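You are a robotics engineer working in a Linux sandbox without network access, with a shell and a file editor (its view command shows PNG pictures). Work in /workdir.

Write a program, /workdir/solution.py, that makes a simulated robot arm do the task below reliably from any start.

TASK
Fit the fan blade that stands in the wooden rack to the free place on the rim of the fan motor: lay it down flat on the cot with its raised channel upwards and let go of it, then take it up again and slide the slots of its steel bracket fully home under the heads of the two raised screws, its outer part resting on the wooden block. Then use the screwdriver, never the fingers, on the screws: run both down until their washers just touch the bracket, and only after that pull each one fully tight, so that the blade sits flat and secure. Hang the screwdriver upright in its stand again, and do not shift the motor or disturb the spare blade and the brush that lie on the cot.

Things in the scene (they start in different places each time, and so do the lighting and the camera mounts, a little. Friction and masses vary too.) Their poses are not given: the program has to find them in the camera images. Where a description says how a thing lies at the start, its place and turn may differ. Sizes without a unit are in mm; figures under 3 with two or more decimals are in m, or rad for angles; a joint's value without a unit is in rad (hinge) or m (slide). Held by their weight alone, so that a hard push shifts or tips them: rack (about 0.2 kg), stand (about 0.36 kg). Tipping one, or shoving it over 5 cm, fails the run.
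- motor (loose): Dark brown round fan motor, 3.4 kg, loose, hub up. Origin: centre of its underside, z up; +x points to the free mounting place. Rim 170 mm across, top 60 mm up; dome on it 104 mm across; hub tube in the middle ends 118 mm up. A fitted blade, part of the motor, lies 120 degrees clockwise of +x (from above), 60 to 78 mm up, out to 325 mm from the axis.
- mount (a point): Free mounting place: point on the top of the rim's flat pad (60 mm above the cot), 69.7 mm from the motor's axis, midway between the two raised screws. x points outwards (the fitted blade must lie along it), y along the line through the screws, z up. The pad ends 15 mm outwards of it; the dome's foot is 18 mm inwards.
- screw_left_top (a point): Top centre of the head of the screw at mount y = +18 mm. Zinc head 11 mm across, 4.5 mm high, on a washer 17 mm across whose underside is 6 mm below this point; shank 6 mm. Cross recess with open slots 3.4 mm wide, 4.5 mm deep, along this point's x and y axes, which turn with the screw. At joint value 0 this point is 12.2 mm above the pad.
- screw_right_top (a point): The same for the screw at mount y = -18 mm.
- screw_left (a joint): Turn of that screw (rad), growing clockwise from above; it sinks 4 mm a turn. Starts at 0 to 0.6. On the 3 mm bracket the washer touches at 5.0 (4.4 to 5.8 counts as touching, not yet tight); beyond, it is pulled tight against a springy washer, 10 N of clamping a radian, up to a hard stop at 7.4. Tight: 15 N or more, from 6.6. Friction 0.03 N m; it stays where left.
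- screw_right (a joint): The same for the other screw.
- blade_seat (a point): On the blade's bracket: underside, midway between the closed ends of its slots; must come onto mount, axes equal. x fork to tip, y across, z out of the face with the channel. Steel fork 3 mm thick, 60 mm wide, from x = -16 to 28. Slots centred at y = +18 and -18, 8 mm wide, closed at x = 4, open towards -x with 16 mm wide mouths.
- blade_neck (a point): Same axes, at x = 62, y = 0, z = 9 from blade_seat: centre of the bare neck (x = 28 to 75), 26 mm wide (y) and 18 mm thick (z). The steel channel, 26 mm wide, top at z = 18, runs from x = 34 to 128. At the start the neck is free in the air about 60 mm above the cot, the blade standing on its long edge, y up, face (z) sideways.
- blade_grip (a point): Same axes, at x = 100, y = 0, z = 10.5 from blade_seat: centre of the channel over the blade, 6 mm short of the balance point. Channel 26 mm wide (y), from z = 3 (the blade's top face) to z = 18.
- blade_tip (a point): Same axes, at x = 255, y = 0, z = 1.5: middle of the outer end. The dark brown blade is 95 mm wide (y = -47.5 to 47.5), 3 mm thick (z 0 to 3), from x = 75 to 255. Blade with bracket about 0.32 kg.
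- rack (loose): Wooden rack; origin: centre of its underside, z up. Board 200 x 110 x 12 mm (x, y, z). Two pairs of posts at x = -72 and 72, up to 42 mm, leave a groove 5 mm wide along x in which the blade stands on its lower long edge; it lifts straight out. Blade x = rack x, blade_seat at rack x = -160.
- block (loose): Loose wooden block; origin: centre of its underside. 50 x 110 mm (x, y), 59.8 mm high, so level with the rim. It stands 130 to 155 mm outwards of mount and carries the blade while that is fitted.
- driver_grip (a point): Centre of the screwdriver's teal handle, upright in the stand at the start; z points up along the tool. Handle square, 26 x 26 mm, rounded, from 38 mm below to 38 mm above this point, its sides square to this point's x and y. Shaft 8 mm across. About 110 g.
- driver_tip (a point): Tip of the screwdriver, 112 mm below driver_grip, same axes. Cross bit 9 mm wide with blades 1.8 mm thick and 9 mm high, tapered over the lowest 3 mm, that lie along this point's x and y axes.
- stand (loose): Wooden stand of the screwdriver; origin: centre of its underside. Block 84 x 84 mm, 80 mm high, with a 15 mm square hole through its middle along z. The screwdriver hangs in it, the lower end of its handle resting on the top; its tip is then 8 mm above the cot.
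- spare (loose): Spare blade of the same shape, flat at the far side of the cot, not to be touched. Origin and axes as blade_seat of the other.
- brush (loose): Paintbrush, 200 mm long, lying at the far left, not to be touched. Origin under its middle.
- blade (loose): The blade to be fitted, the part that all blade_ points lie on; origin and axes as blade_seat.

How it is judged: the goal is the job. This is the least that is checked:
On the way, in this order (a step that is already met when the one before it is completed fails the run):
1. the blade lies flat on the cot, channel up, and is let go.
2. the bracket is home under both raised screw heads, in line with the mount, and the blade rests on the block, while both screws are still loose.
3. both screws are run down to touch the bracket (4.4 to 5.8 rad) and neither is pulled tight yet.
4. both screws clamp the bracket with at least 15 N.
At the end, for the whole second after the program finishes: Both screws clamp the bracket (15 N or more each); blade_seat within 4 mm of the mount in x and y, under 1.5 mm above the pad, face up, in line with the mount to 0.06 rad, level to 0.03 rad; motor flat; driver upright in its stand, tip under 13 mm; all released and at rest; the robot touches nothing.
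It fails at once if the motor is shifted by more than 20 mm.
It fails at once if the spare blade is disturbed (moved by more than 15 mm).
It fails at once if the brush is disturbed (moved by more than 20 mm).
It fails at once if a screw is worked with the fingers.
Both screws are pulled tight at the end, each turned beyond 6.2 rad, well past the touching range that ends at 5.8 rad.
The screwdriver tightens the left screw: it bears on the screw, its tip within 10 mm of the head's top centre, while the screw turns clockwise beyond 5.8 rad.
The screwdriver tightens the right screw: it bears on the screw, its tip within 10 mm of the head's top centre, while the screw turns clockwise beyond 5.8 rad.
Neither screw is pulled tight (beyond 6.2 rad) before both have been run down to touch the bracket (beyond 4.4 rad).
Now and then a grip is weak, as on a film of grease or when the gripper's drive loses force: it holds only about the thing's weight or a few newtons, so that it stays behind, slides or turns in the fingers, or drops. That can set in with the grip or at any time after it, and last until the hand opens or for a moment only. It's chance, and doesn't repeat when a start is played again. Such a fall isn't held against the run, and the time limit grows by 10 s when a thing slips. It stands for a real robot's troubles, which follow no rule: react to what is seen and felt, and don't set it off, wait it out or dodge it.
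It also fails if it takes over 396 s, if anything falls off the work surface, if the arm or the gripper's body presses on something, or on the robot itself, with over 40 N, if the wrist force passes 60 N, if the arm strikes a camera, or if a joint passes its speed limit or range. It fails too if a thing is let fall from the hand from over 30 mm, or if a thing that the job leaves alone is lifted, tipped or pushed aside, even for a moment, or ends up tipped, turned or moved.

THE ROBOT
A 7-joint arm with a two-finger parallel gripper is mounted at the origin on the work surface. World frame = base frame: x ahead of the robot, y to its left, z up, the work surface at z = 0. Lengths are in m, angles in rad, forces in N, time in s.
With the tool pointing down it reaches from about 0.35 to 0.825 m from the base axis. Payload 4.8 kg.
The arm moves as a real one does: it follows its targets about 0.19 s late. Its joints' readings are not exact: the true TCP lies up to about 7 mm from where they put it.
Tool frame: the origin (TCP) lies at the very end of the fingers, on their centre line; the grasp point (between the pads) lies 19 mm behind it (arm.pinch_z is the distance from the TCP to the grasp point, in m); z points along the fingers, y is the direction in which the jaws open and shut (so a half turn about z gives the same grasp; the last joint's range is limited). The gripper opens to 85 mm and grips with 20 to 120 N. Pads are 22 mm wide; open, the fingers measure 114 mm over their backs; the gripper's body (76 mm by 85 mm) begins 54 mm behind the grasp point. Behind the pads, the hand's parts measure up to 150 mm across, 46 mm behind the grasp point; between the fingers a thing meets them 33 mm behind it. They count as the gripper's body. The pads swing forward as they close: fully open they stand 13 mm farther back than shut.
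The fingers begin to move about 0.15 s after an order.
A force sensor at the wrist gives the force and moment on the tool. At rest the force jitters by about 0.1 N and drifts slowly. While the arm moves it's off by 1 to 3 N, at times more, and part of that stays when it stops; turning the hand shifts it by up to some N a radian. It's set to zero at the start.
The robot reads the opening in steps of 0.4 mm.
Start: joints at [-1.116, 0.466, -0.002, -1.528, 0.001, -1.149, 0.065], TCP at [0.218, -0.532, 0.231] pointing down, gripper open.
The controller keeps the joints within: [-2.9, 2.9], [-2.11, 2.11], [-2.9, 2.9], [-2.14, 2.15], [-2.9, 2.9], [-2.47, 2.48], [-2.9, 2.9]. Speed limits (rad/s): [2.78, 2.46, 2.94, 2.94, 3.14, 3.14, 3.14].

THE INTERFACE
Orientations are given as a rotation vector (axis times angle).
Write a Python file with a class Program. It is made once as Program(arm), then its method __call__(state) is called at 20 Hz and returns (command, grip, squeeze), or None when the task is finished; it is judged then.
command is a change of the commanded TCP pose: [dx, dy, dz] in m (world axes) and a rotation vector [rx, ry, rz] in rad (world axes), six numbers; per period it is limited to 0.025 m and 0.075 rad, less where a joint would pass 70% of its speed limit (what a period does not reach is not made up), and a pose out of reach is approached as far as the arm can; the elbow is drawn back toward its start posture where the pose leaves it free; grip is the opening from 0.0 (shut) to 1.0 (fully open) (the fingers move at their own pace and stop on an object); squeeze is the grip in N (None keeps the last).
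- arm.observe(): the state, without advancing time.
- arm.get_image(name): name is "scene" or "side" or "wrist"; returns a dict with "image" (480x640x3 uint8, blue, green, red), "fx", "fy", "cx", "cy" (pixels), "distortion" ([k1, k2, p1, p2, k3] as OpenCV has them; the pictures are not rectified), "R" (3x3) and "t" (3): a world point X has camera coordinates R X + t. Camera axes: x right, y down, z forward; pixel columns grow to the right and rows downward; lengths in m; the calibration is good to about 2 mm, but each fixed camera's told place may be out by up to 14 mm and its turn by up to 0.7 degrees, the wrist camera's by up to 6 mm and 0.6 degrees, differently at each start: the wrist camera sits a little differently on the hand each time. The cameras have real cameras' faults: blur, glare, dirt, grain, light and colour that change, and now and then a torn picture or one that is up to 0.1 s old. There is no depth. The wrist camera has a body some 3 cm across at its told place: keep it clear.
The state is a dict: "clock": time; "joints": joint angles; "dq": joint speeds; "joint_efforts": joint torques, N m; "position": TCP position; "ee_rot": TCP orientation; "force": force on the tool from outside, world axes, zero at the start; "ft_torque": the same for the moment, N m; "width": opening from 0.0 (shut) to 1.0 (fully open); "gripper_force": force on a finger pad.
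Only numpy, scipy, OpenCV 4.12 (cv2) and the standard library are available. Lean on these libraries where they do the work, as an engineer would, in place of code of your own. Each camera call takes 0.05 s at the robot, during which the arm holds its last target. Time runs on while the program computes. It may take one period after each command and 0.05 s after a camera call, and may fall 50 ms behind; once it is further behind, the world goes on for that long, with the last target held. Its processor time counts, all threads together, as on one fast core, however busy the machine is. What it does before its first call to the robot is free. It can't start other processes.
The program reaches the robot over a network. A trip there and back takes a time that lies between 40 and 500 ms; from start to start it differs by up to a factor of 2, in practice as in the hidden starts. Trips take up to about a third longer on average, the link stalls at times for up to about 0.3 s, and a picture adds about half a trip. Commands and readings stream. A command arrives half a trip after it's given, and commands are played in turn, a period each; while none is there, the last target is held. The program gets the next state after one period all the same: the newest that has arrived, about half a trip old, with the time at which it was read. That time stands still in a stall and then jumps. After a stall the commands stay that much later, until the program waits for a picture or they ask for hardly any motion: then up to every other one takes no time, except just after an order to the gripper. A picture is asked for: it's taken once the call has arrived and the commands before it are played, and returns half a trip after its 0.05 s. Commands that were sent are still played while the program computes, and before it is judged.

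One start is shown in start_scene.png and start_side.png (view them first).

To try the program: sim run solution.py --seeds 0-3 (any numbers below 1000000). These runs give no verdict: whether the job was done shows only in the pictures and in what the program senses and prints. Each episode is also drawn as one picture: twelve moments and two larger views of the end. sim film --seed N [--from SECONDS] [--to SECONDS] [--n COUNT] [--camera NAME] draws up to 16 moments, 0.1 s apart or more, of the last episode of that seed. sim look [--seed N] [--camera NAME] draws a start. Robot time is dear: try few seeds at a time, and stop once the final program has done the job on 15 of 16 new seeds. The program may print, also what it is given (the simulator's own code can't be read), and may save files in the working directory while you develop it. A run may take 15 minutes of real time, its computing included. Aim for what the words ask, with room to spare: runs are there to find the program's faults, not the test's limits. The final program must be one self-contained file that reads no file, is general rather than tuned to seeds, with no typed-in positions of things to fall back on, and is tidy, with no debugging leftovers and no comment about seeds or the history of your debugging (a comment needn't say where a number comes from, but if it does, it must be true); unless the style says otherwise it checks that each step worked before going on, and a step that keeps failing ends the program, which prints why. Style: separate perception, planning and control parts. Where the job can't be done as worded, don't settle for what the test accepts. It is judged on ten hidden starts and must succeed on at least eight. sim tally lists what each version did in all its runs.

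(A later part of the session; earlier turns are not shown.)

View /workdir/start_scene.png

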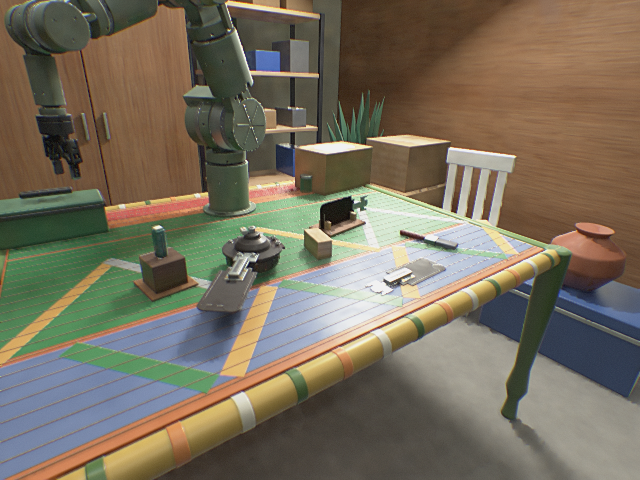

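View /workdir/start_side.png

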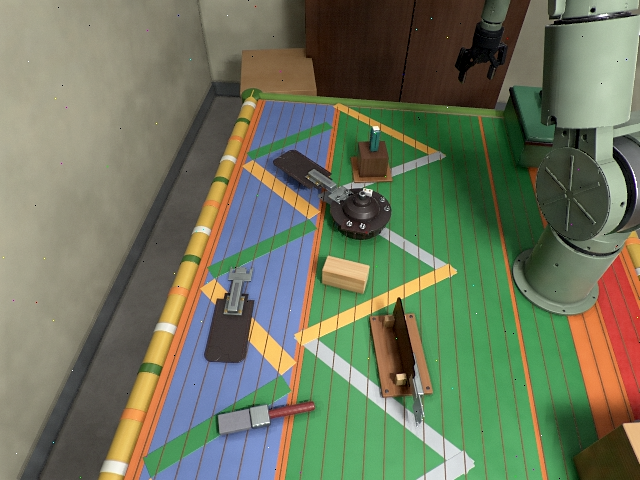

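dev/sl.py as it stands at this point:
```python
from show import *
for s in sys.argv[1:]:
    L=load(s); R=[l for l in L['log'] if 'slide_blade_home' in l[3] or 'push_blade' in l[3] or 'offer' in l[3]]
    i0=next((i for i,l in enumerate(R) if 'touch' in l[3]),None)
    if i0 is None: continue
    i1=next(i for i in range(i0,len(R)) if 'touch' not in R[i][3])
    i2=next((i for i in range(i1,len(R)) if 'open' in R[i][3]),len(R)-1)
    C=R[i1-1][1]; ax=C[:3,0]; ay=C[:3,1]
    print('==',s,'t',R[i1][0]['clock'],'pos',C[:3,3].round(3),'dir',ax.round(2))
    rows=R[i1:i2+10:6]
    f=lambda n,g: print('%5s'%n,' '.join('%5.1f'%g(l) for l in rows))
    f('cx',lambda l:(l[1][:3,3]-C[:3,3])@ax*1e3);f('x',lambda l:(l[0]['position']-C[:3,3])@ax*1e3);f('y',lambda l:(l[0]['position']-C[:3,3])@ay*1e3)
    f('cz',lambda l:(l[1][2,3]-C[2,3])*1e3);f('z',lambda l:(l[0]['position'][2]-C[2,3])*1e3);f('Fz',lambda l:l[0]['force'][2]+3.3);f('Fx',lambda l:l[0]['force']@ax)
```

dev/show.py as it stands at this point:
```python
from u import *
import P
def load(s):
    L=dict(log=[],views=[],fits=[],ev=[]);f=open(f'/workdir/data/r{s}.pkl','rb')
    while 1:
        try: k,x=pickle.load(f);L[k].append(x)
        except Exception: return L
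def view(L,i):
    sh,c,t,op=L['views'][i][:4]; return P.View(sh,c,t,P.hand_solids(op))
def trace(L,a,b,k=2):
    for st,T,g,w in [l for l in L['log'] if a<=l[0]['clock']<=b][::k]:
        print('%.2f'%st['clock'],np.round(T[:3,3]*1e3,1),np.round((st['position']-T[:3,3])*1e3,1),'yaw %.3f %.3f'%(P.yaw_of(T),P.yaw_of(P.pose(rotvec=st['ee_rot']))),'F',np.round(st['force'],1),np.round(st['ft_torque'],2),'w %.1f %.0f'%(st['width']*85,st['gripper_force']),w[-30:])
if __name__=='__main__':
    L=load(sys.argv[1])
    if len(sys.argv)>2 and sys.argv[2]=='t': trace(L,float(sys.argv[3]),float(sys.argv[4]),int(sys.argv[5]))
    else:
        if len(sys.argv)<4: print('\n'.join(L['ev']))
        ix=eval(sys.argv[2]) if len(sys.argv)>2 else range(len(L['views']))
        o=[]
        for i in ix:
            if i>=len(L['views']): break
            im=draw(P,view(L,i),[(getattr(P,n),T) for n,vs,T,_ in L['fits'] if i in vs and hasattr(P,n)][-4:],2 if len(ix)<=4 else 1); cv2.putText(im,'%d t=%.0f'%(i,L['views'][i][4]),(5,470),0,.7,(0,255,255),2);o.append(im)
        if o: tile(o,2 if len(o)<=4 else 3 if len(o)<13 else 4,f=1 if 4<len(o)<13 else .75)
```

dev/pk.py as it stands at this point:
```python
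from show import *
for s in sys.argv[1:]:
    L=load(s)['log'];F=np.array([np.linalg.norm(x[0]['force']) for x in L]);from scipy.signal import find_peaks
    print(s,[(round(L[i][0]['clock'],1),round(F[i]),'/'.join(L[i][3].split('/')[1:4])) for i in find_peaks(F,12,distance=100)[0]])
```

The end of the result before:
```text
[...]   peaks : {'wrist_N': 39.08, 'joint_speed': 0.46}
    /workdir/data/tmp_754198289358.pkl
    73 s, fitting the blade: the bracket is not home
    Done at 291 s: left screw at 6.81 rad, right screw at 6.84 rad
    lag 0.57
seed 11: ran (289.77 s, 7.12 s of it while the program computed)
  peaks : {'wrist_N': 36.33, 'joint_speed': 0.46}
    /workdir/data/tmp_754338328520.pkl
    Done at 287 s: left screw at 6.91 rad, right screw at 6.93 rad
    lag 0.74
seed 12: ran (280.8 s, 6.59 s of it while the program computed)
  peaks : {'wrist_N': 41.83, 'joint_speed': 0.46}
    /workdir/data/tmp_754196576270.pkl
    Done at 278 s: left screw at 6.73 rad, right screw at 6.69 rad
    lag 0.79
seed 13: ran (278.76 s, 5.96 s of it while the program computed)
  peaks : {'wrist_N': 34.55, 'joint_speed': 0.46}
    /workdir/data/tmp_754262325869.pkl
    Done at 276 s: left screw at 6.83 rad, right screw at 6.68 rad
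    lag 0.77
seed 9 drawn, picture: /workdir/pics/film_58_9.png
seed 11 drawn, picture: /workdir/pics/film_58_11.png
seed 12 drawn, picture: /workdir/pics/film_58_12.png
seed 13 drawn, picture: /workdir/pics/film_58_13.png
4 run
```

```bash
cd /workdir/dev && python3 sl.py 9 11 12 13; python3 show.py 9 t 90 104 5 | cut -c1-170; python3 pk.py 9 11 12 13; for s in 9 11 12 13; do python3 show.py $s 'range(0)' | grep -E "SCREW|END|inspect|see_hung" | cut -c1-150; echo; done; sim tally | tail -3
```

View /workdir/pics/film_58_12.png

```text
== 9 t 65.6833 pos [0.509 0.085 0.067] dir [-0.01 -1.   -0.  ]
   cx  -0.0  -0.0  -0.0  -0.0   1.8   3.6   5.4   7.2   9.0  10.8  12.6  14.4  16.2  17.0  17.0  17.0
    x   0.4   0.4   0.3   0.2   0.2   0.9   2.7   4.6   6.3   8.2   9.9  11.5  13.2  15.2  16.9  17.3
    y  -0.2  -0.2  -0.5  -1.1  -1.0  -0.1  -0.5   0.2  -0.1   0.6   0.1   0.5  -0.4   0.4  -0.2  -0.5
   cz   0.0   0.5   0.5   0.5   0.5   0.5   0.5   0.5   0.5   0.5   0.5   0.5   0.5   0.5   0.5   0.5
    z  -0.0  -0.1   0.5   1.2   1.1   1.1   1.3   1.1   1.3   1.1   1.4   1.0   1.3   1.0   1.2   1.3
   Fz   4.1  12.1  -0.1   0.0   0.0  -0.1  -0.2   0.1  -0.2  -0.2   0.1  -0.4  -0.2  -0.2  -0.3  -0.0
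   Fx   0.8   0.6   0.4   0.8   0.8   0.4   0.3  -0.0   0.3   0.0   0.3   0.0   0.5   0.5   0.3   0.3
== 11 t 72.8167 pos [0.627 0.101 0.067] dir [-0.35 -0.94 -0.  ]
   cx  -0.0  -0.0  -0.0  -0.0   0.6   2.4   4.2   6.0   7.8   9.6  11.4  13.2  15.0  16.8  18.6  20.4  21.0  21.0  21.2  21.8  22.4  23.0  23.6  24.2  24.8  25.4  26.0  26.6  27.2  27.8  26.7  26.7
    x   0.4   0.4   0.3  -0.2  -0.3   0.5   0.6   2.3   4.2   5.9   7.4   9.2  10.9  12.7  14.4  15.9  17.7  19.3  21.4  21.6  21.5  22.1  22.5  22.7  24.2  24.6  25.3  25.5  26.1  26.4  26.7  27.5
    y  -0.3  -0.4  -0.4  -1.0  -1.2  -0.1  -0.3   0.1   0.5   0.2  -0.2  -0.3  -0.3  -0.3  -0.3  -0.2  -0.2  -0.2  -0.5  -0.6  -0.6  -0.0  -0.3  -0.6  -0.2  -0.6  -0.2  -0.4   0.2  -0.0  -0.8  -0.2
   cz   0.0   0.5   0.5   0.5   0.5   0.5   0.5   0.5   0.5   0.5   0.5   0.5   0.5   0.5   0.5   0.5   0.5   0.5   0.5   0.5   0.5   0.5   0.5   0.5   0.5   0.5   0.5   0.5   0.5   0.5   0.5   0.5
    z  -0.0  -0.2  -0.2   1.1   1.2   0.9   1.1   1.2   1.2   1.2   1.2   1.2   1.2   1.2   1.2   1.1   1.1   1.1   1.3   1.3   1.3   0.8   1.4   1.5   1.0   1.0   1.3   1.4   0.8   1.0   1.7   1.1
   Fz   2.5   7.4   5.5   0.5   0.6   0.5   0.3   0.2   0.3   0.5   0.5   0.7   0.3   0.5   0.3   0.6   0.3   0.1   0.3   0.2   0.3   0.4   0.4   0.3   0.3   0.3   0.1   0.5   0.3   0.3   1.0   1.2
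   Fx   0.4   0.8   1.0   0.4   0.2   0.4   0.3   0.1   0.2   0.5   0.3   0.2   0.1   0.2   0.1   0.2   0.3  -0.0   0.0   0.1   0.1   0.5   0.2   0.2  -0.1  -0.1  -0.0   0.2   0.5  -0.7  -5.2  -5.9
== 12 t 72.4083 pos [0.6   0.128 0.068] dir [-0.2  -0.98 -0.  ]
   cx  -0.0  -0.0  -0.0  -0.0   0.3   2.1   3.9   5.7   7.5   9.3  11.1  12.9  14.7  16.5  18.3  20.1  21.0  21.0  21.0  21.6  22.2  22.8  23.4  24.0  24.6  25.2  25.8  26.4  27.0  27.6  26.6  26.6
    x   0.4   0.4   0.3   0.0  -0.1   0.3   0.5   2.3   4.0   5.6   7.3   8.9  10.8  12.0  14.2  15.1  16.7  18.4  20.2  21.0  21.1  21.4  22.3  22.6  23.9  24.4  25.1  25.6  26.1  26.3  26.6  26.8
    y  -0.3  -0.3  -0.4  -0.8  -1.2  -0.4  -0.2   0.1   0.3   0.7   0.2  -0.1  -0.2  -0.2  -0.2  -0.2  -0.2  -0.2  -0.1  -0.2  -0.1   0.0  -0.1  -0.3  -0.3  -0.3  -0.2  -0.4  -0.3  -0.1  -0.1  -0.1
   cz   0.0   0.5   0.5   0.5   0.5   0.5   0.5   0.5   0.5   0.5   0.5   0.5   0.5   0.5   0.5   0.5   0.5   0.5   0.5   0.5   0.5   0.5   0.5   0.5   0.5   0.5   0.5   0.5   0.5   0.5   0.5   0.5
    z  -0.0  -0.1  -0.0   0.9   1.2   0.9   1.1   1.2   1.2   1.1   1.2   1.2   1.2   1.2   1.2   1.2   1.2   1.2   1.1   1.2   1.2   1.0   1.0   1.5   1.3   1.1   0.9   1.5   1.4   1.1   1.0   0.9
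   Fz   2.9   8.6   2.9  -0.4  -0.7  -0.3  -0.4  -0.3  -0.5  -0.2  -0.2  -0.1  -0.8  -0.8  -0.1  -0.3  -0.3  -0.5  -0.6  -0.2  -0.4  -0.4  -0.7  -0.9  -0.4  -0.5  -0.6  -0.6  -0.5  -0.4   0.3   1.1
   Fx  -0.1   0.1   0.4  -0.2  -0.1  -0.1  -0.2  -0.4  -0.2  -0.1  -0.6  -0.3  -0.0  -0.1  -0.4  -0.4  -0.3  -0.4  -0.0  -0.4  -0.4  -0.3  -0.1  -0.4  -0.3  -0.5  -0.2  -0.2  -0.3  -0.6  -4.6  -9.4
== 13 t 72.175 pos [0.645 0.119 0.068] dir [-0.24 -0.97  0.  ]
   cx   0.0   0.0   0.0   0.0   0.6   2.4   4.2   6.0   7.8   9.6  11.4  13.2  15.0  16.8  18.6  20.4  21.0  21.0  21.2  21.8  22.4  23.0  23.6  24.2  24.8  25.4  26.0  26.6  27.2  26.5  26.5
    x   0.4   0.4   0.3  -0.1  -0.1   0.4   0.5   2.5   4.6   6.2   7.3   9.4  11.1  12.9  14.4  16.3  18.0  19.7  20.9  20.9  21.3  22.8  22.9  23.3  23.8  24.3  24.5  25.9  26.3  26.5  26.8
    y  -0.3  -0.3  -0.4  -0.9  -1.2  -0.0  -0.1   0.2   0.5   0.7  -0.0  -0.2  -0.2  -0.2  -0.2  -0.2  -0.2  -0.2  -0.2  -0.2  -0.4  -0.1  -0.4  -0.8   0.2  -0.0  -0.5  -0.0  -0.4  -0.6  -0.2
   cz   0.0   0.5   0.5   0.5   0.5   0.5   0.5   0.5   0.5   0.5   0.5   0.5   0.5   0.5   0.5   0.5   0.5   0.5   0.5   0.5   0.5   0.5   0.5   0.5   0.5   0.5   0.5   0.5   0.5   0.5   0.5
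    z  -0.0  -0.2   0.0   1.0   1.3   0.9   1.0   1.1   1.2   1.2   1.2   1.2   1.2   1.2   1.2   1.1   1.2   1.1   1.2   1.2   1.2   0.8   1.5   1.6   0.9   0.8   1.4   1.2   1.2   1.2   0.9
   Fz   3.0   9.7   2.1   0.5   0.4   0.5   0.6   0.5   0.6   0.4   0.5   0.8   0.5   0.2   0.3   0.4   0.4   0.4   0.4   0.2   0.2   0.6   0.6   0.3   0.4   0.4   0.6   0.1   0.4   1.0   1.5
   Fx   0.0   0.1  -0.3  -0.5  -0.4  -0.1  -0.3  -0.5  -0.4  -0.7  -0.5  -0.3  -0.4  -0.6  -0.8  -0.8  -1.0  -0.6  -0.5  -0.6  -0.8  -0.5  -0.5  -0.6  -0.1  -0.5  -0.5  -0.6  -1.8  -5.6  -7.7
90.44 [508.4  66.1  90.4] [ 0.2 -0.2  1. ] yaw -1.575 -1.576 F [-0.4 -0.1 -0.1] [0.   0.01 0.  ] w 43.8 0 ade/straddle_channel/move/step
90.70 [508.4  66.2  85.8] [ 0.2 -0.5  5.7] yaw -1.576 -1.576 F [-0.5 -0.1 -0.2] [ 0.  0. -0.] w 43.8 0 ade/straddle_channel/move/step
90.95 [508.5  66.3  76.7] [ 0.2 -0.5 14.5] yaw -1.576 -1.575 F [-0.4 -0.1 -0. ] [ 0.01 -0.   -0.  ] w 43.8 0 ade/straddle_channel/move/step
91.21 [508.5  66.5  68.6] [ 1.6 -0.3 20.8] yaw -1.576 -1.576 F [-0.7 -0.4  0.4] [-0.01  0.    0.  ] w 43.8 0 ade/straddle_channel/move/step
91.46 [508.5  66.5  66.6] [ 0.4 -0.5 12.3] yaw -1.576 -1.576 F [-0.7 -0.4 -0.2] [-0.    0.01  0.  ] w 43.8 0 ade/straddle_channel/move/step
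91.71 [508.5  66.5  66.6] [-0.5 -0.6  2.8] yaw -1.576 -1.576 F [-0.5 -0.2 -0.5] [ 0. -0.  0.] w 43.8 0 _channel/move/settle/wait/step
91.97 [508.5  66.5  66.6] [ 0.  -0.5  0.7] yaw -1.576 -1.576 F [-0.4 -0.6 -0.1] [0.01 0.01 0.01] w 43.8 0 _channel/move/settle/wait/step
92.21 [508.5  66.5  66.6] [-0.1 -0.5  0.3] yaw -1.576 -1.576 F [-0.7 -0.4 -0. ] [ 0.01 -0.    0.01] w 43.8 0 _channel/move/settle/wait/step
92.45 [508.5  66.5  66.6] [-0.3 -0.5 -0.1] yaw -1.576 -1.576 F [-0.4 -0.6 -0.5] [0.   0.01 0.  ] w 43.8 0 e/regrip_on_pad/pick/wait/step
92.71 [508.5  66.5  66.6] [-0.5 -0.6 -0.5] yaw -1.576 -1.576 F [-0.4 -0.2 -0.2] [ 0.01  0.01 -0.01] w 43.8 0 e/regrip_on_pad/pick/wait/step
92.96 [508.5  66.5  66.8] [-0.5 -0.6 -0.8] yaw -1.576 -1.576 F [-0.1 -0.3 -0.7] [ 0.02  0.01 -0.01] w 38.1 0 e/regrip_on_pad/pick/move/step
93.19 [508.5  66.5  67.1] [-0.1 -0.4  0.1] yaw -1.576 -1.576 F [-0.3 -0.3 -3.4] [-0.02 -0.01  0.01] w 25.2 22 p_on_pad/pick/settle/wait/step
93.47 [508.5  66.5  67.1] [ 0.  -0.4  0.2] yaw -1.576 -1.576 F [-0.6 -0.3 -3.5] [-0.01  0.01  0.01] w 25.2 22 p_on_pad/pick/settle/wait/step
93.72 [508.5  66.5  67.1] [ 0.3 -0.4  0.7] yaw -1.576 -1.576 F [-0.3 -0.4 -3.5] [-0.01 -0.   -0.  ] w 25.2 22 p_on_pad/pick/settle/wait/step
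93.97 [508.5  66.5  67.5] [ 0.2 -0.4  0.3] yaw -1.576 -1.576 F [-0.6 -0.4 -3.3] [0.01 0.   0.01] w 25.2 22 grip_on_pad/ease_off/move/step
94.18 [508.5  66.5  67.6] [ 0.1 -0.4  0.1] yaw -1.576 -1.576 F [-0.4 -0.3 -3.5] [ 0.01 -0.01  0.02] w 25.2 22 ease_off/move/settle/wait/step
94.44 [508.5  66.5  67.6] [ 0.3 -0.4  0.4] yaw -1.576 -1.576 F [-0.5 -0.1 -3.4] [-0.01  0.01 -0.  ] w 25.2 22 ease_off/move/settle/wait/step
94.68 [508.5  66.5  67.6] [ 0.5 -0.4  0.7] yaw -1.576 -1.576 F [-0.6 -0.4 -3.3] [-0.01  0.01 -0.  ] w 25.2 22 ease_off/move/settle/wait/step
94.95 [508.9  66.5  67.6] [ 0.  -0.4  0.6] yaw -1.577 -1.576 F [-0.6 -0.4 -3.5] [ 0.   -0.01 -0.  ] w 25.2 22 _blade/regrip_on_pad/move/step
95.21 [509.6  66.5  67.6] [-0.7 -0.4  0.7] yaw -1.579 -1.576 F [-0.4 -0.2 -3.5] [-0.    0.01  0.  ] w 25.2 22 _blade/regrip_on_pad/move/step
95.46 [509.7  66.5  67.6] [-0.7 -0.4  0.6] yaw -1.580 -1.577 F [-0.6 -0.4 -3.5] [-0.01 -0.01 -0.01] w 25.2 22 p_on_pad/move/settle/wait/step
95.70 [509.7  66.5  67.6] [-0.6 -0.5  0.6] yaw -1.580 -1.579 F [-0.4 -0.4 -3.2] [0.   0.   0.01] w 25.2 22 p_on_pad/move/settle/wait/step
95.92 [509.7  66.5  67.6] [-0.5 -0.6  0.5] yaw -1.580 -1.580 F [-0.5 -0.6 -3.2] [ 0.    0.   -0.01] w 25.2 22 p_on_pad/move/settle/wait/step
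96.22 [509.7  65.3  67.6] [-0.5  0.7  0.5] yaw -1.580 -1.580 F [-0.5 -0.4 -3.2] [ 0.01  0.01 -0.01] w 25.2 22 slide_blade_home/_t/touch/step
96.47 [509.7  63.8  67.6] [-0.4  2.2  0.4] yaw -1.580 -1.580 F [-0.4 -0.5 -3.3] [-0.01 -0.01  0.  ] w 25.2 22 slide_blade_home/_t/touch/step
96.72 [509.7  63.7  67.6] [-0.2  1.3  0.4] yaw -1.580 -1.581 F [-0.6 -0.4 -3.1] [0.01 0.   0.01] w 25.2 22 slide_blade_home/_t/touch/step
96.92 [509.7  63.7  67.6] [0.  0.1 0.4] yaw -1.580 -1.581 F [-0.6 -0.2 -3.5] [-0.01 -0.01  0.01] w 25.2 22 slide_blade_home/_t/touch/step
97.20 [509.7  63.3  67.6] [ 0.1 -0.   0.3] yaw -1.580 -1.580 F [-0.6 -0.  -3.4] [-0.01  0.    0.  ] w 25.2 22 slide_blade_home/_t/touch/step
97.45 [509.7  62.8  67.6] [0.5 0.6 0.9] yaw -1.580 -1.580 F [-0.8 -0.4 -3.2] [-0.02 -0.01  0.02] w 25.2 22 slide_blade_home/_t/touch/step
97.72 [509.7  62.3  67.6] [0.7 0.8 1.1] yaw -1.580 -1.580 F [-0.8 -0.2 -3.4] [ 0.    0.08 -0.04] w 25.2 22 slide_blade_home/_t/touch/step
97.97 [509.7  61.8  67.6] [0.8 0.8 1.1] yaw -1.580 -1.580 F [-1.1 -0.3 -3.1] [ 0.02  0.14 -0.07] w 25.2 22 slide_blade_home/_t/touch/step
98.21 [509.7  61.3  67.6] [0.9 0.8 1. ] yaw -1.580 -1.580 F [-1.1 -0.3 -3.3] [ 0.04  0.19 -0.11] w 25.2 22 slide_blade_home/_t/touch/step
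98.42 [509.7  60.8  67.6] [0.7 0.8 0.9] yaw -1.580 -1.580 F [-0.3 -0.4 -3.4] [-0.01  0.01 -0.02] w 25.2 22 slide_blade_home/_t/touch/step
98.72 [509.6  60.3  67.6] [-0.3  0.5  0.4] yaw -1.580 -1.580 F [-0.4 -0.2 -3. ] [ 0.   -0.   -0.02] w 25.2 22 slide_blade_home/_t/touch/step
98.97 [509.6  59.8  67.6] [-0.1  0.6  0.8] yaw -1.580 -1.580 F [-0.3 -0.4 -3.4] [ 0.01 -0.01  0.01] w 25.2 22 slide_blade_home/_t/touch/step
99.22 [509.6  59.3  67.6] [0.1 0.7 1. ] yaw -1.580 -1.580 F [-0.6 -0.4 -3.2] [-0.   -0.01  0.01] w 25.2 22 slide_blade_home/_t/touch/step
99.45 [509.6  58.8  67.6] [-0.5  0.3  0.7] yaw -1.580 -1.579 F [-0.5 -0.5 -3.3] [-0.01  0.01 -0.01] w 25.2 22 slide_blade_home/_t/touch/step
99.69 [509.6  58.3  67.6] [-0.2  0.4  0.6] yaw -1.580 -1.579 F [-0.6 -0.2 -3.2] [-0.01 -0.01 -0.  ] w 25.2 22 slide_blade_home/_t/touch/step
99.97 [509.6  57.8  67.6] [-0.1  0.4  0.6] yaw -1.580 -1.579 F [-0.5 -0.3 -3.4] [-0.01  0.01  0.  ] w 25.2 22 slide_blade_home/_t/touch/step
100.22 [509.6  57.3  67.6] [-0.1  0.5  0.6] yaw -1.580 -1.580 F [-0.3 -0.3 -3.3] [-0.01  0.01  0.01] w 25.2 22 slide_blade_home/_t/touch/step
100.45 [509.6  56.8  67.6] [-0.   0.5  0.6] yaw -1.580 -1.580 F [-0.5 -0.1 -3.4] [-0.01  0.01 -0.01] w 25.2 22 slide_blade_home/_t/touch/step
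100.72 [509.6  56.3  67.6] [0.4 0.7 0.6] yaw -1.580 -1.580 F [-0.6  2.  -3.5] [ 0.42  0.09 -0.03] w 25.2 22 slide_blade_home/_t/touch/step
100.93 [509.6  56.9  67.6] [ 0.5 -0.1  0.6] yaw -1.580 -1.579 F [-1.3  5.7 -3. ] [ 1.11  0.14 -0.08] w 25.2 23 lide_blade_home/open/wait/step
101.21 [509.6  56.9  67.6] [ 0.5 -0.3  0.5] yaw -1.580 -1.579 F [-0.9  7.  -2.9] [ 1.38  0.11 -0.06] w 25.2 23 lide_blade_home/open/wait/step
101.46 [509.6  56.9  67.6] [ 0.6 -0.5  0.5] yaw -1.580 -1.579 F [-0.7 -0.2 -0. ] [-0.    0.02  0.  ] w 34.9 0 lide_blade_home/open/wait/step
101.70 [509.6  56.9  67.6] [ 0.6 -0.5  0.5] yaw -1.580 -1.579 F [-0.8 -0.2 -0.3] [-0. -0.  0.] w 43.8 0 lide_blade_home/open/wait/step
101.96 [509.6  56.9  68. ] [ 0.8 -0.5  0.6] yaw -1.580 -1.580 F [-0.6 -0.3 -0.7] [ 0.    0.01 -0.  ] w 43.8 0 e_blade_home/rise_to/move/step
102.21 [509.6  56.9  81.5] [  0.9  -0.5 -12.8] yaw -1.580 -1.580 F [-0.8 -0.5 -0.6] [-0.01  0.    0.01] w 43.8 0 e_blade_home/rise_to/move/step
102.47 [509.6  56.9  98.7] [  0.1  -0.6 -30.3] yaw -1.580 -1.580 F [-1.  -0.4 -0.4] [-0.01  0.03  0.  ] w 43.8 0 e_blade_home/rise_to/move/step
102.70 [509.6  56.6 100.1] [ -4.4  -0.5 -24.5] yaw -1.580 -1.582 F [-0.5 -0.   0.1] [ 0.01 -0.01 -0.01] w 43.8 0 ct_bracket/look_from/move/step
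102.97 [509.5  45.4 104.8] [ 0.7 11.1 -7.9] yaw -1.580 -1.581 F [-0.1  0.2 -0.4] [ 0.   -0.02 -0.  ] w 43.8 0 ct_bracket/look_from/move/step
103.16 [509.3  22.2 114.5] [  0.2  34.4 -14.8] yaw -1.580 -1.580 F [-0.4 -0.3 -0.3] [-0.01  0.   -0.  ] w 43.8 0 ct_bracket/look_from/move/step
103.46 [509.2  14.7 117.6] [ -0.9  39.  -16.1] yaw -1.580 -1.574 F [ 0.   0.1 -0.8] [0.04 0.01 0.  ] w 82.3 0 ct_bracket/look_from/move/step
103.72 [509.2  14.7 117.6] [ 0.4 14.9 -5.3] yaw -1.580 -1.580 F [-0.7  0.  -0.7] [-0.02  0.01  0.  ] w 85.2 0 ct_bracket/look_from/wait/step
103.91 [509.2  14.7 117.6] [1.  2.1 0.7] yaw -1.580 -1.583 F [-0.2 -0.3  0.3] [-0.03  0.01 -0.  ] w 85.2 0 ct_bracket/look_from/wait/step
9 [(49.7, 23, 'fit_blade/take_blade/pick'), (234.5, 39, 'drive_screws/work/tighten'), (255.5, 38, 'drive_screws/work/tighten'), (283.9, 16, 'put_driver_away/hang_driver/open')]
11 [(55.9, 14, 'fit_blade/take_blade/pick'), (98.8, 12, 'drive_screws/take_driver/grasp_driver'), (114.2, 13, 'drive_screws/gauge_height/move'), (224.7, 37, 'drive_screws/work/tighten'), (247.6, 37, 'drive_screws/work/tighten'), (279.5, 14, 'put_driver_away/hang_driver/open')]
12 [(114.5, 16, 'drive_screws/gauge_height/move'), (220.4, 42, 'drive_screws/work/tighten'), (241.9, 42, 'drive_screws/work/move'), (271.2, 19, 'put_driver_away/hang_driver/open')]
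13 [(55.2, 20, 'fit_blade/take_blade/pick'), (218.6, 35, 'drive_screws/work/tighten'), (239.8, 34, 'drive_screws/work/tighten')]
73.4 inspect_bracket fit BLADE v[10] sup 0.70 d [-0.31  0.56 -0.55] [-0.02  0.3   0.46] at [508.2  -37.45  59.85]
81.8 recover_blade fit CHANNEL_END v[11, 12] sup 0.94 d [ 0.3  -0.3   0.48] [ 0.01 -0.06 -0.04] at [510.74 -36.04  60.73]
104.3 inspect_bracket fit BLADE v[15] sup 0.65 d [ 0.74 -0.56 -1.04] [ 0.09  0.85 -0.73] at [509.8  -46.47  60.23]
104.3    SCREW left 0.55
104.3    SCREW right 0.05
111.3 inspect_stand fit STAND v[16, 17] sup 0.81 d [ 0.52 -2.38  1.75] [ 0.66 -1.86  7.59] at [ 504.93 -320.36   -1.17]
111.3 see_hung_driver fit HUNG_DRIVER v[16, 17] sup 0.74 d [ 0.08 -0.04  0.37] [-1.44 -1.4  -1.56] at [ 504.6  -320.12  118.37]
132.1    SCREW right 0.04
134.7    SCREW left 0.55
148.8 END swept 2.52 turned 2.53 depth 4.84 Fz 3 peak 0.064 lat 2.0
154.4    SCREW left 2.78
168.7 END swept 2.57 turned 4.79 depth 4.81 Fz 3 peak 0.063 lat 3.3
173.4    SCREW left 5.03
176.0    SCREW right 0.05
190.6 END swept 2.77 turned 2.29 depth 4.88 Fz 2 peak 0.073 lat 2.3
196.3    SCREW right 2.53
210.9 END swept 2.82 turned 4.82 depth 4.83 Fz 3 peak 0.060 lat 3.0
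215.5    SCREW right 5.05
218.6 inspect_alignment fit MOTOR v[25] sup 0.61 d [-1.88 -1.94 -0.49] [-0.08 -0.1  -0.74] at [ 511.32 -114.27   -1.45]
218.6 inspect_alignment fit BLADE v[25] sup 0.72 d [-2.28  0.5  -0.59] [-0.93  0.7  -6.8 ] at [509.49 -44.9   58.39]
221.4    SCREW left 5.03
234.7 END swept 3.19 turned 6.60 depth 6.00 Fz 39 peak 0.276 lat 3.2
240.2    SCREW left 6.81
242.5    SCREW right 5.04
255.6 END swept 3.19 turned 6.60 depth 6.09 Fz 40 peak 0.254 lat 3.2
261.1    SCREW right 6.84
291.1 inspect_stand fit STAND v[32, 33] sup 0.83 d [ 0.4  -1.53 -0.06] [ 0.42 -0.69 -1.01] at [ 504.93 -320.4    -1.06]
291.1 see_hung_driver fit HUNG_DRIVER v[32, 33] sup 0.68 d [ 0.04 -0.    0.14] [ 0.14 -0.42  2.74] at [ 505.59 -320.53  117.44]

85.3 inspect_bracket fit BLADE v[10] sup 0.67 d [ 0.03  0.88 -0.35] [0.38 0.5  1.91] at [580.08 -22.16  59.73]
85.3    SCREW left 0.52
85.3    SCREW right 0.07
93.4 inspect_stand fit STAND v[11, 12] sup 0.75 d [-0.04 -2.76 -3.31] [-1.99  1.61  2.08] at [ 415.59 -402.01   -1.06]
93.4 see_hung_driver fit HUNG_DRIVER v[11, 12] sup 0.77 d [ 0.04 -0.04  0.2 ] [-2.23 -0.47  3.4 ] at [ 416.25 -402.25  117.68]
114.6    SCREW right 0.07
118.3    SCREW left 0.52
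132.7 END swept 2.54 turned 2.48 depth 4.91 Fz 2 peak 0.041 lat 4.8
137.4    SCREW left 2.79
151.9 END swept 2.57 turned 4.71 depth 4.94 Fz 3 peak 0.058 lat 5.2
157.6    SCREW left 5.07
161.1    SCREW right 0.07
175.9 END swept 2.77 turned 2.23 depth 5.00 Fz 3 peak 0.048 lat 4.9
181.5    SCREW right 2.57
196.6 END swept 2.77 turned 4.75 depth 4.92 Fz 2 peak 0.047 lat 5.3
202.3    SCREW right 5.07
206.6 inspect_alignment fit MOTOR v[20] sup 0.62 d [-2.2  -0.29 -0.39] [ -0.09  -0.14 -10.91] at [557.14 -87.82  -0.9 ]
206.6 inspect_alignment fit BLADE v[20] sup 0.76 d [-2.52 -0.54 -1.56] [-0.61  2.92  6.21] at [581.67 -22.81  57.83]
210.8    SCREW left 5.07
225.3 END swept 4.38 turned 6.60 depth 6.20 Fz 34 peak 0.272 lat 9.5
231.6    SCREW left 6.91
234.0    SCREW right 5.06
248.4 END swept 4.38 turned 6.60 depth 6.26 Fz 32 peak 0.285 lat 10.4
254.7    SCREW right 6.93
287.4 inspect_stand fit STAND v[27, 28] sup 0.76 d [-0.73 -0.66 -0.37] [-1.57  0.51  4.42] at [ 415.4  -401.9    -1.33]
287.4 see_hung_driver fit HUNG_DRIVER v[27, 28] sup 0.73 d [ 0.01 -0.03  0.11] [-0.46  0.43  2.12] at [ 415.08 -403.13  117.06]

85.0 inspect_bracket fit BLADE v[10] sup 0.69 d [ 0.4  -0.7  -0.05] [-0.14 -0.08  0.98] at [575.42  -0.48  59.35]
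85.0    SCREW left 0.25
85.0    SCREW right 0.13
93.1 inspect_stand fit STAND v[11, 12] sup 0.86 d [ 1.54 -0.41  1.38] [ 2.49 -0.89  5.41] at [ 488.27 -334.49   -1.49]
93.1 see_hung_driver fit HUNG_DRIVER v[11, 12] sup 0.86 d [0.05 0.01 0.42] [ 1.08 -0.54  1.44] at [ 488.23 -335.03  118.11]
114.8    SCREW right 0.13
117.7    SCREW left 0.24
132.3 END swept 2.67 turned 2.31 depth 4.96 Fz 3 peak 0.056 lat 4.4
138.0    SCREW left 2.63
152.9 END swept 2.72 turned 4.78 depth 4.98 Fz 4 peak 0.058 lat 2.8
157.5    SCREW left 5.06
160.1    SCREW right 0.12
175.2 END swept 2.74 turned 2.30 depth 5.02 Fz 3 peak 0.063 lat 3.8
180.8    SCREW right 2.61
195.7 END swept 2.74 turned 4.78 depth 4.97 Fz 3 peak 0.054 lat 2.1
200.3    SCREW right 5.08
203.7 inspect_alignment fit MOTOR v[20] sup 0.63 d [ 0.02 -0.86 -0.35] [-0.11 -0.12  1.42] at [562.85 -66.26  -1.85]
203.7 inspect_alignment fit BLADE v[20] sup 0.73 d [-0.65  0.56  0.2 ] [-0.24 -1.04  0.46] at [575.3    1.59  58.79]
206.9    SCREW left 5.06
220.2 END swept 2.90 turned 6.44 depth 6.06 Fz 40 peak 0.211 lat 2.3
225.4    SCREW left 6.73
228.0    SCREW right 5.07
241.4 END swept 2.90 turned 6.29 depth 6.14 Fz 38 peak 0.188 lat 2.7
246.7    SCREW right 6.69
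278.3 inspect_stand fit STAND v[27, 28] sup 0.85 d [-0.24 -0.12 -0.09] [ 2.01 -0.42 -0.  ] at [ 488.25 -334.42   -1.55]
278.3 see_hung_driver fit HUNG_DRIVER v[27, 28] sup 0.78 d [0.03 0.05 0.34] [1.9  0.3  0.75] at [ 489.51 -335.16  117.98]

84.4 inspect_bracket fit BLADE v[10] sup 0.63 d [ 0.06  0.17 -0.48] [ 0.12  0.18 -0.1 ] at [614.49  -8.68  59.9 ]
84.4    SCREW left 0.57
84.4    SCREW right 0.07
92.7 inspect_stand fit STAND v[11, 12] sup 0.83 d [-0.19 -0.2   0.04] [ 0.08 -1.95  0.2 ] at [ 495.1  -383.38   -0.74]
92.7 see_hung_driver fit HUNG_DRIVER v[11, 12] sup 0.83 d [0.05 0.01 0.57] [ 0.07 -1.63  0.01] at [ 494.65 -382.71  118.87]
114.0    SCREW right 0.06
117.6    SCREW left 0.58
131.9 END swept 2.49 turned 2.51 depth 4.83 Fz 2 peak 0.049 lat 6.3
136.6    SCREW left 2.79
151.0 END swept 2.57 turned 4.75 depth 4.90 Fz 2 peak 0.039 lat 6.0
155.7    SCREW left 5.05
158.4    SCREW right 0.07
173.3 END swept 2.77 turned 2.28 depth 4.90 Fz 2 peak 0.041 lat 6.1
178.9    SCREW right 2.57
193.9 END swept 2.77 turned 4.69 depth 4.94 Fz 2 peak 0.041 lat 6.5
198.5    SCREW right 5.06
201.9 inspect_alignment fit MOTOR v[20] sup 0.60 d [-2.1  -0.95  0.11] [-0.13 -0.06 -5.27] at [600.98 -76.13  -1.93]
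201.9 inspect_alignment fit BLADE v[20] sup 0.73 d [-2.19  1.07 -0.4 ] [-0.94  0.68  0.16] at [615.46  -7.97  57.5 ]
205.0    SCREW left 5.06
218.4 END swept 2.90 turned 6.13 depth 6.07 Fz 35 peak 0.165 lat 5.1
223.6    SCREW left 6.83
226.2    SCREW right 5.04
239.4 END swept 2.90 turned 6.33 depth 5.90 Fz 34 peak 0.196 lat 4.9
244.6    SCREW right 6.68
276.4 inspect_stand fit STAND v[27, 28] sup 0.82 d [0.64 0.83 0.08] [-0.44 -1.87 -0.51] at [ 495.15 -383.36   -1.01]
276.4 see_hung_driver fit HUNG_DRIVER v[27, 28] sup 0.73 d [0.04 0.05 0.53] [-0.78 -1.37 -2.1 ] at [ 494.97 -383.8   118.67]

version 21, dev/run.py: 3 runs, on seeds 8-10; peak wrist force 29 N, highest fall 12 mm, largest shift of a thing to be left alone 9 mm
version 22, dev/run.py: 4 runs, on seeds 9,11-13; peak wrist force 42 N, highest fall 1 mm, largest shift of a thing to be left alone 2 mm
The program as it stands hasn't run.
```

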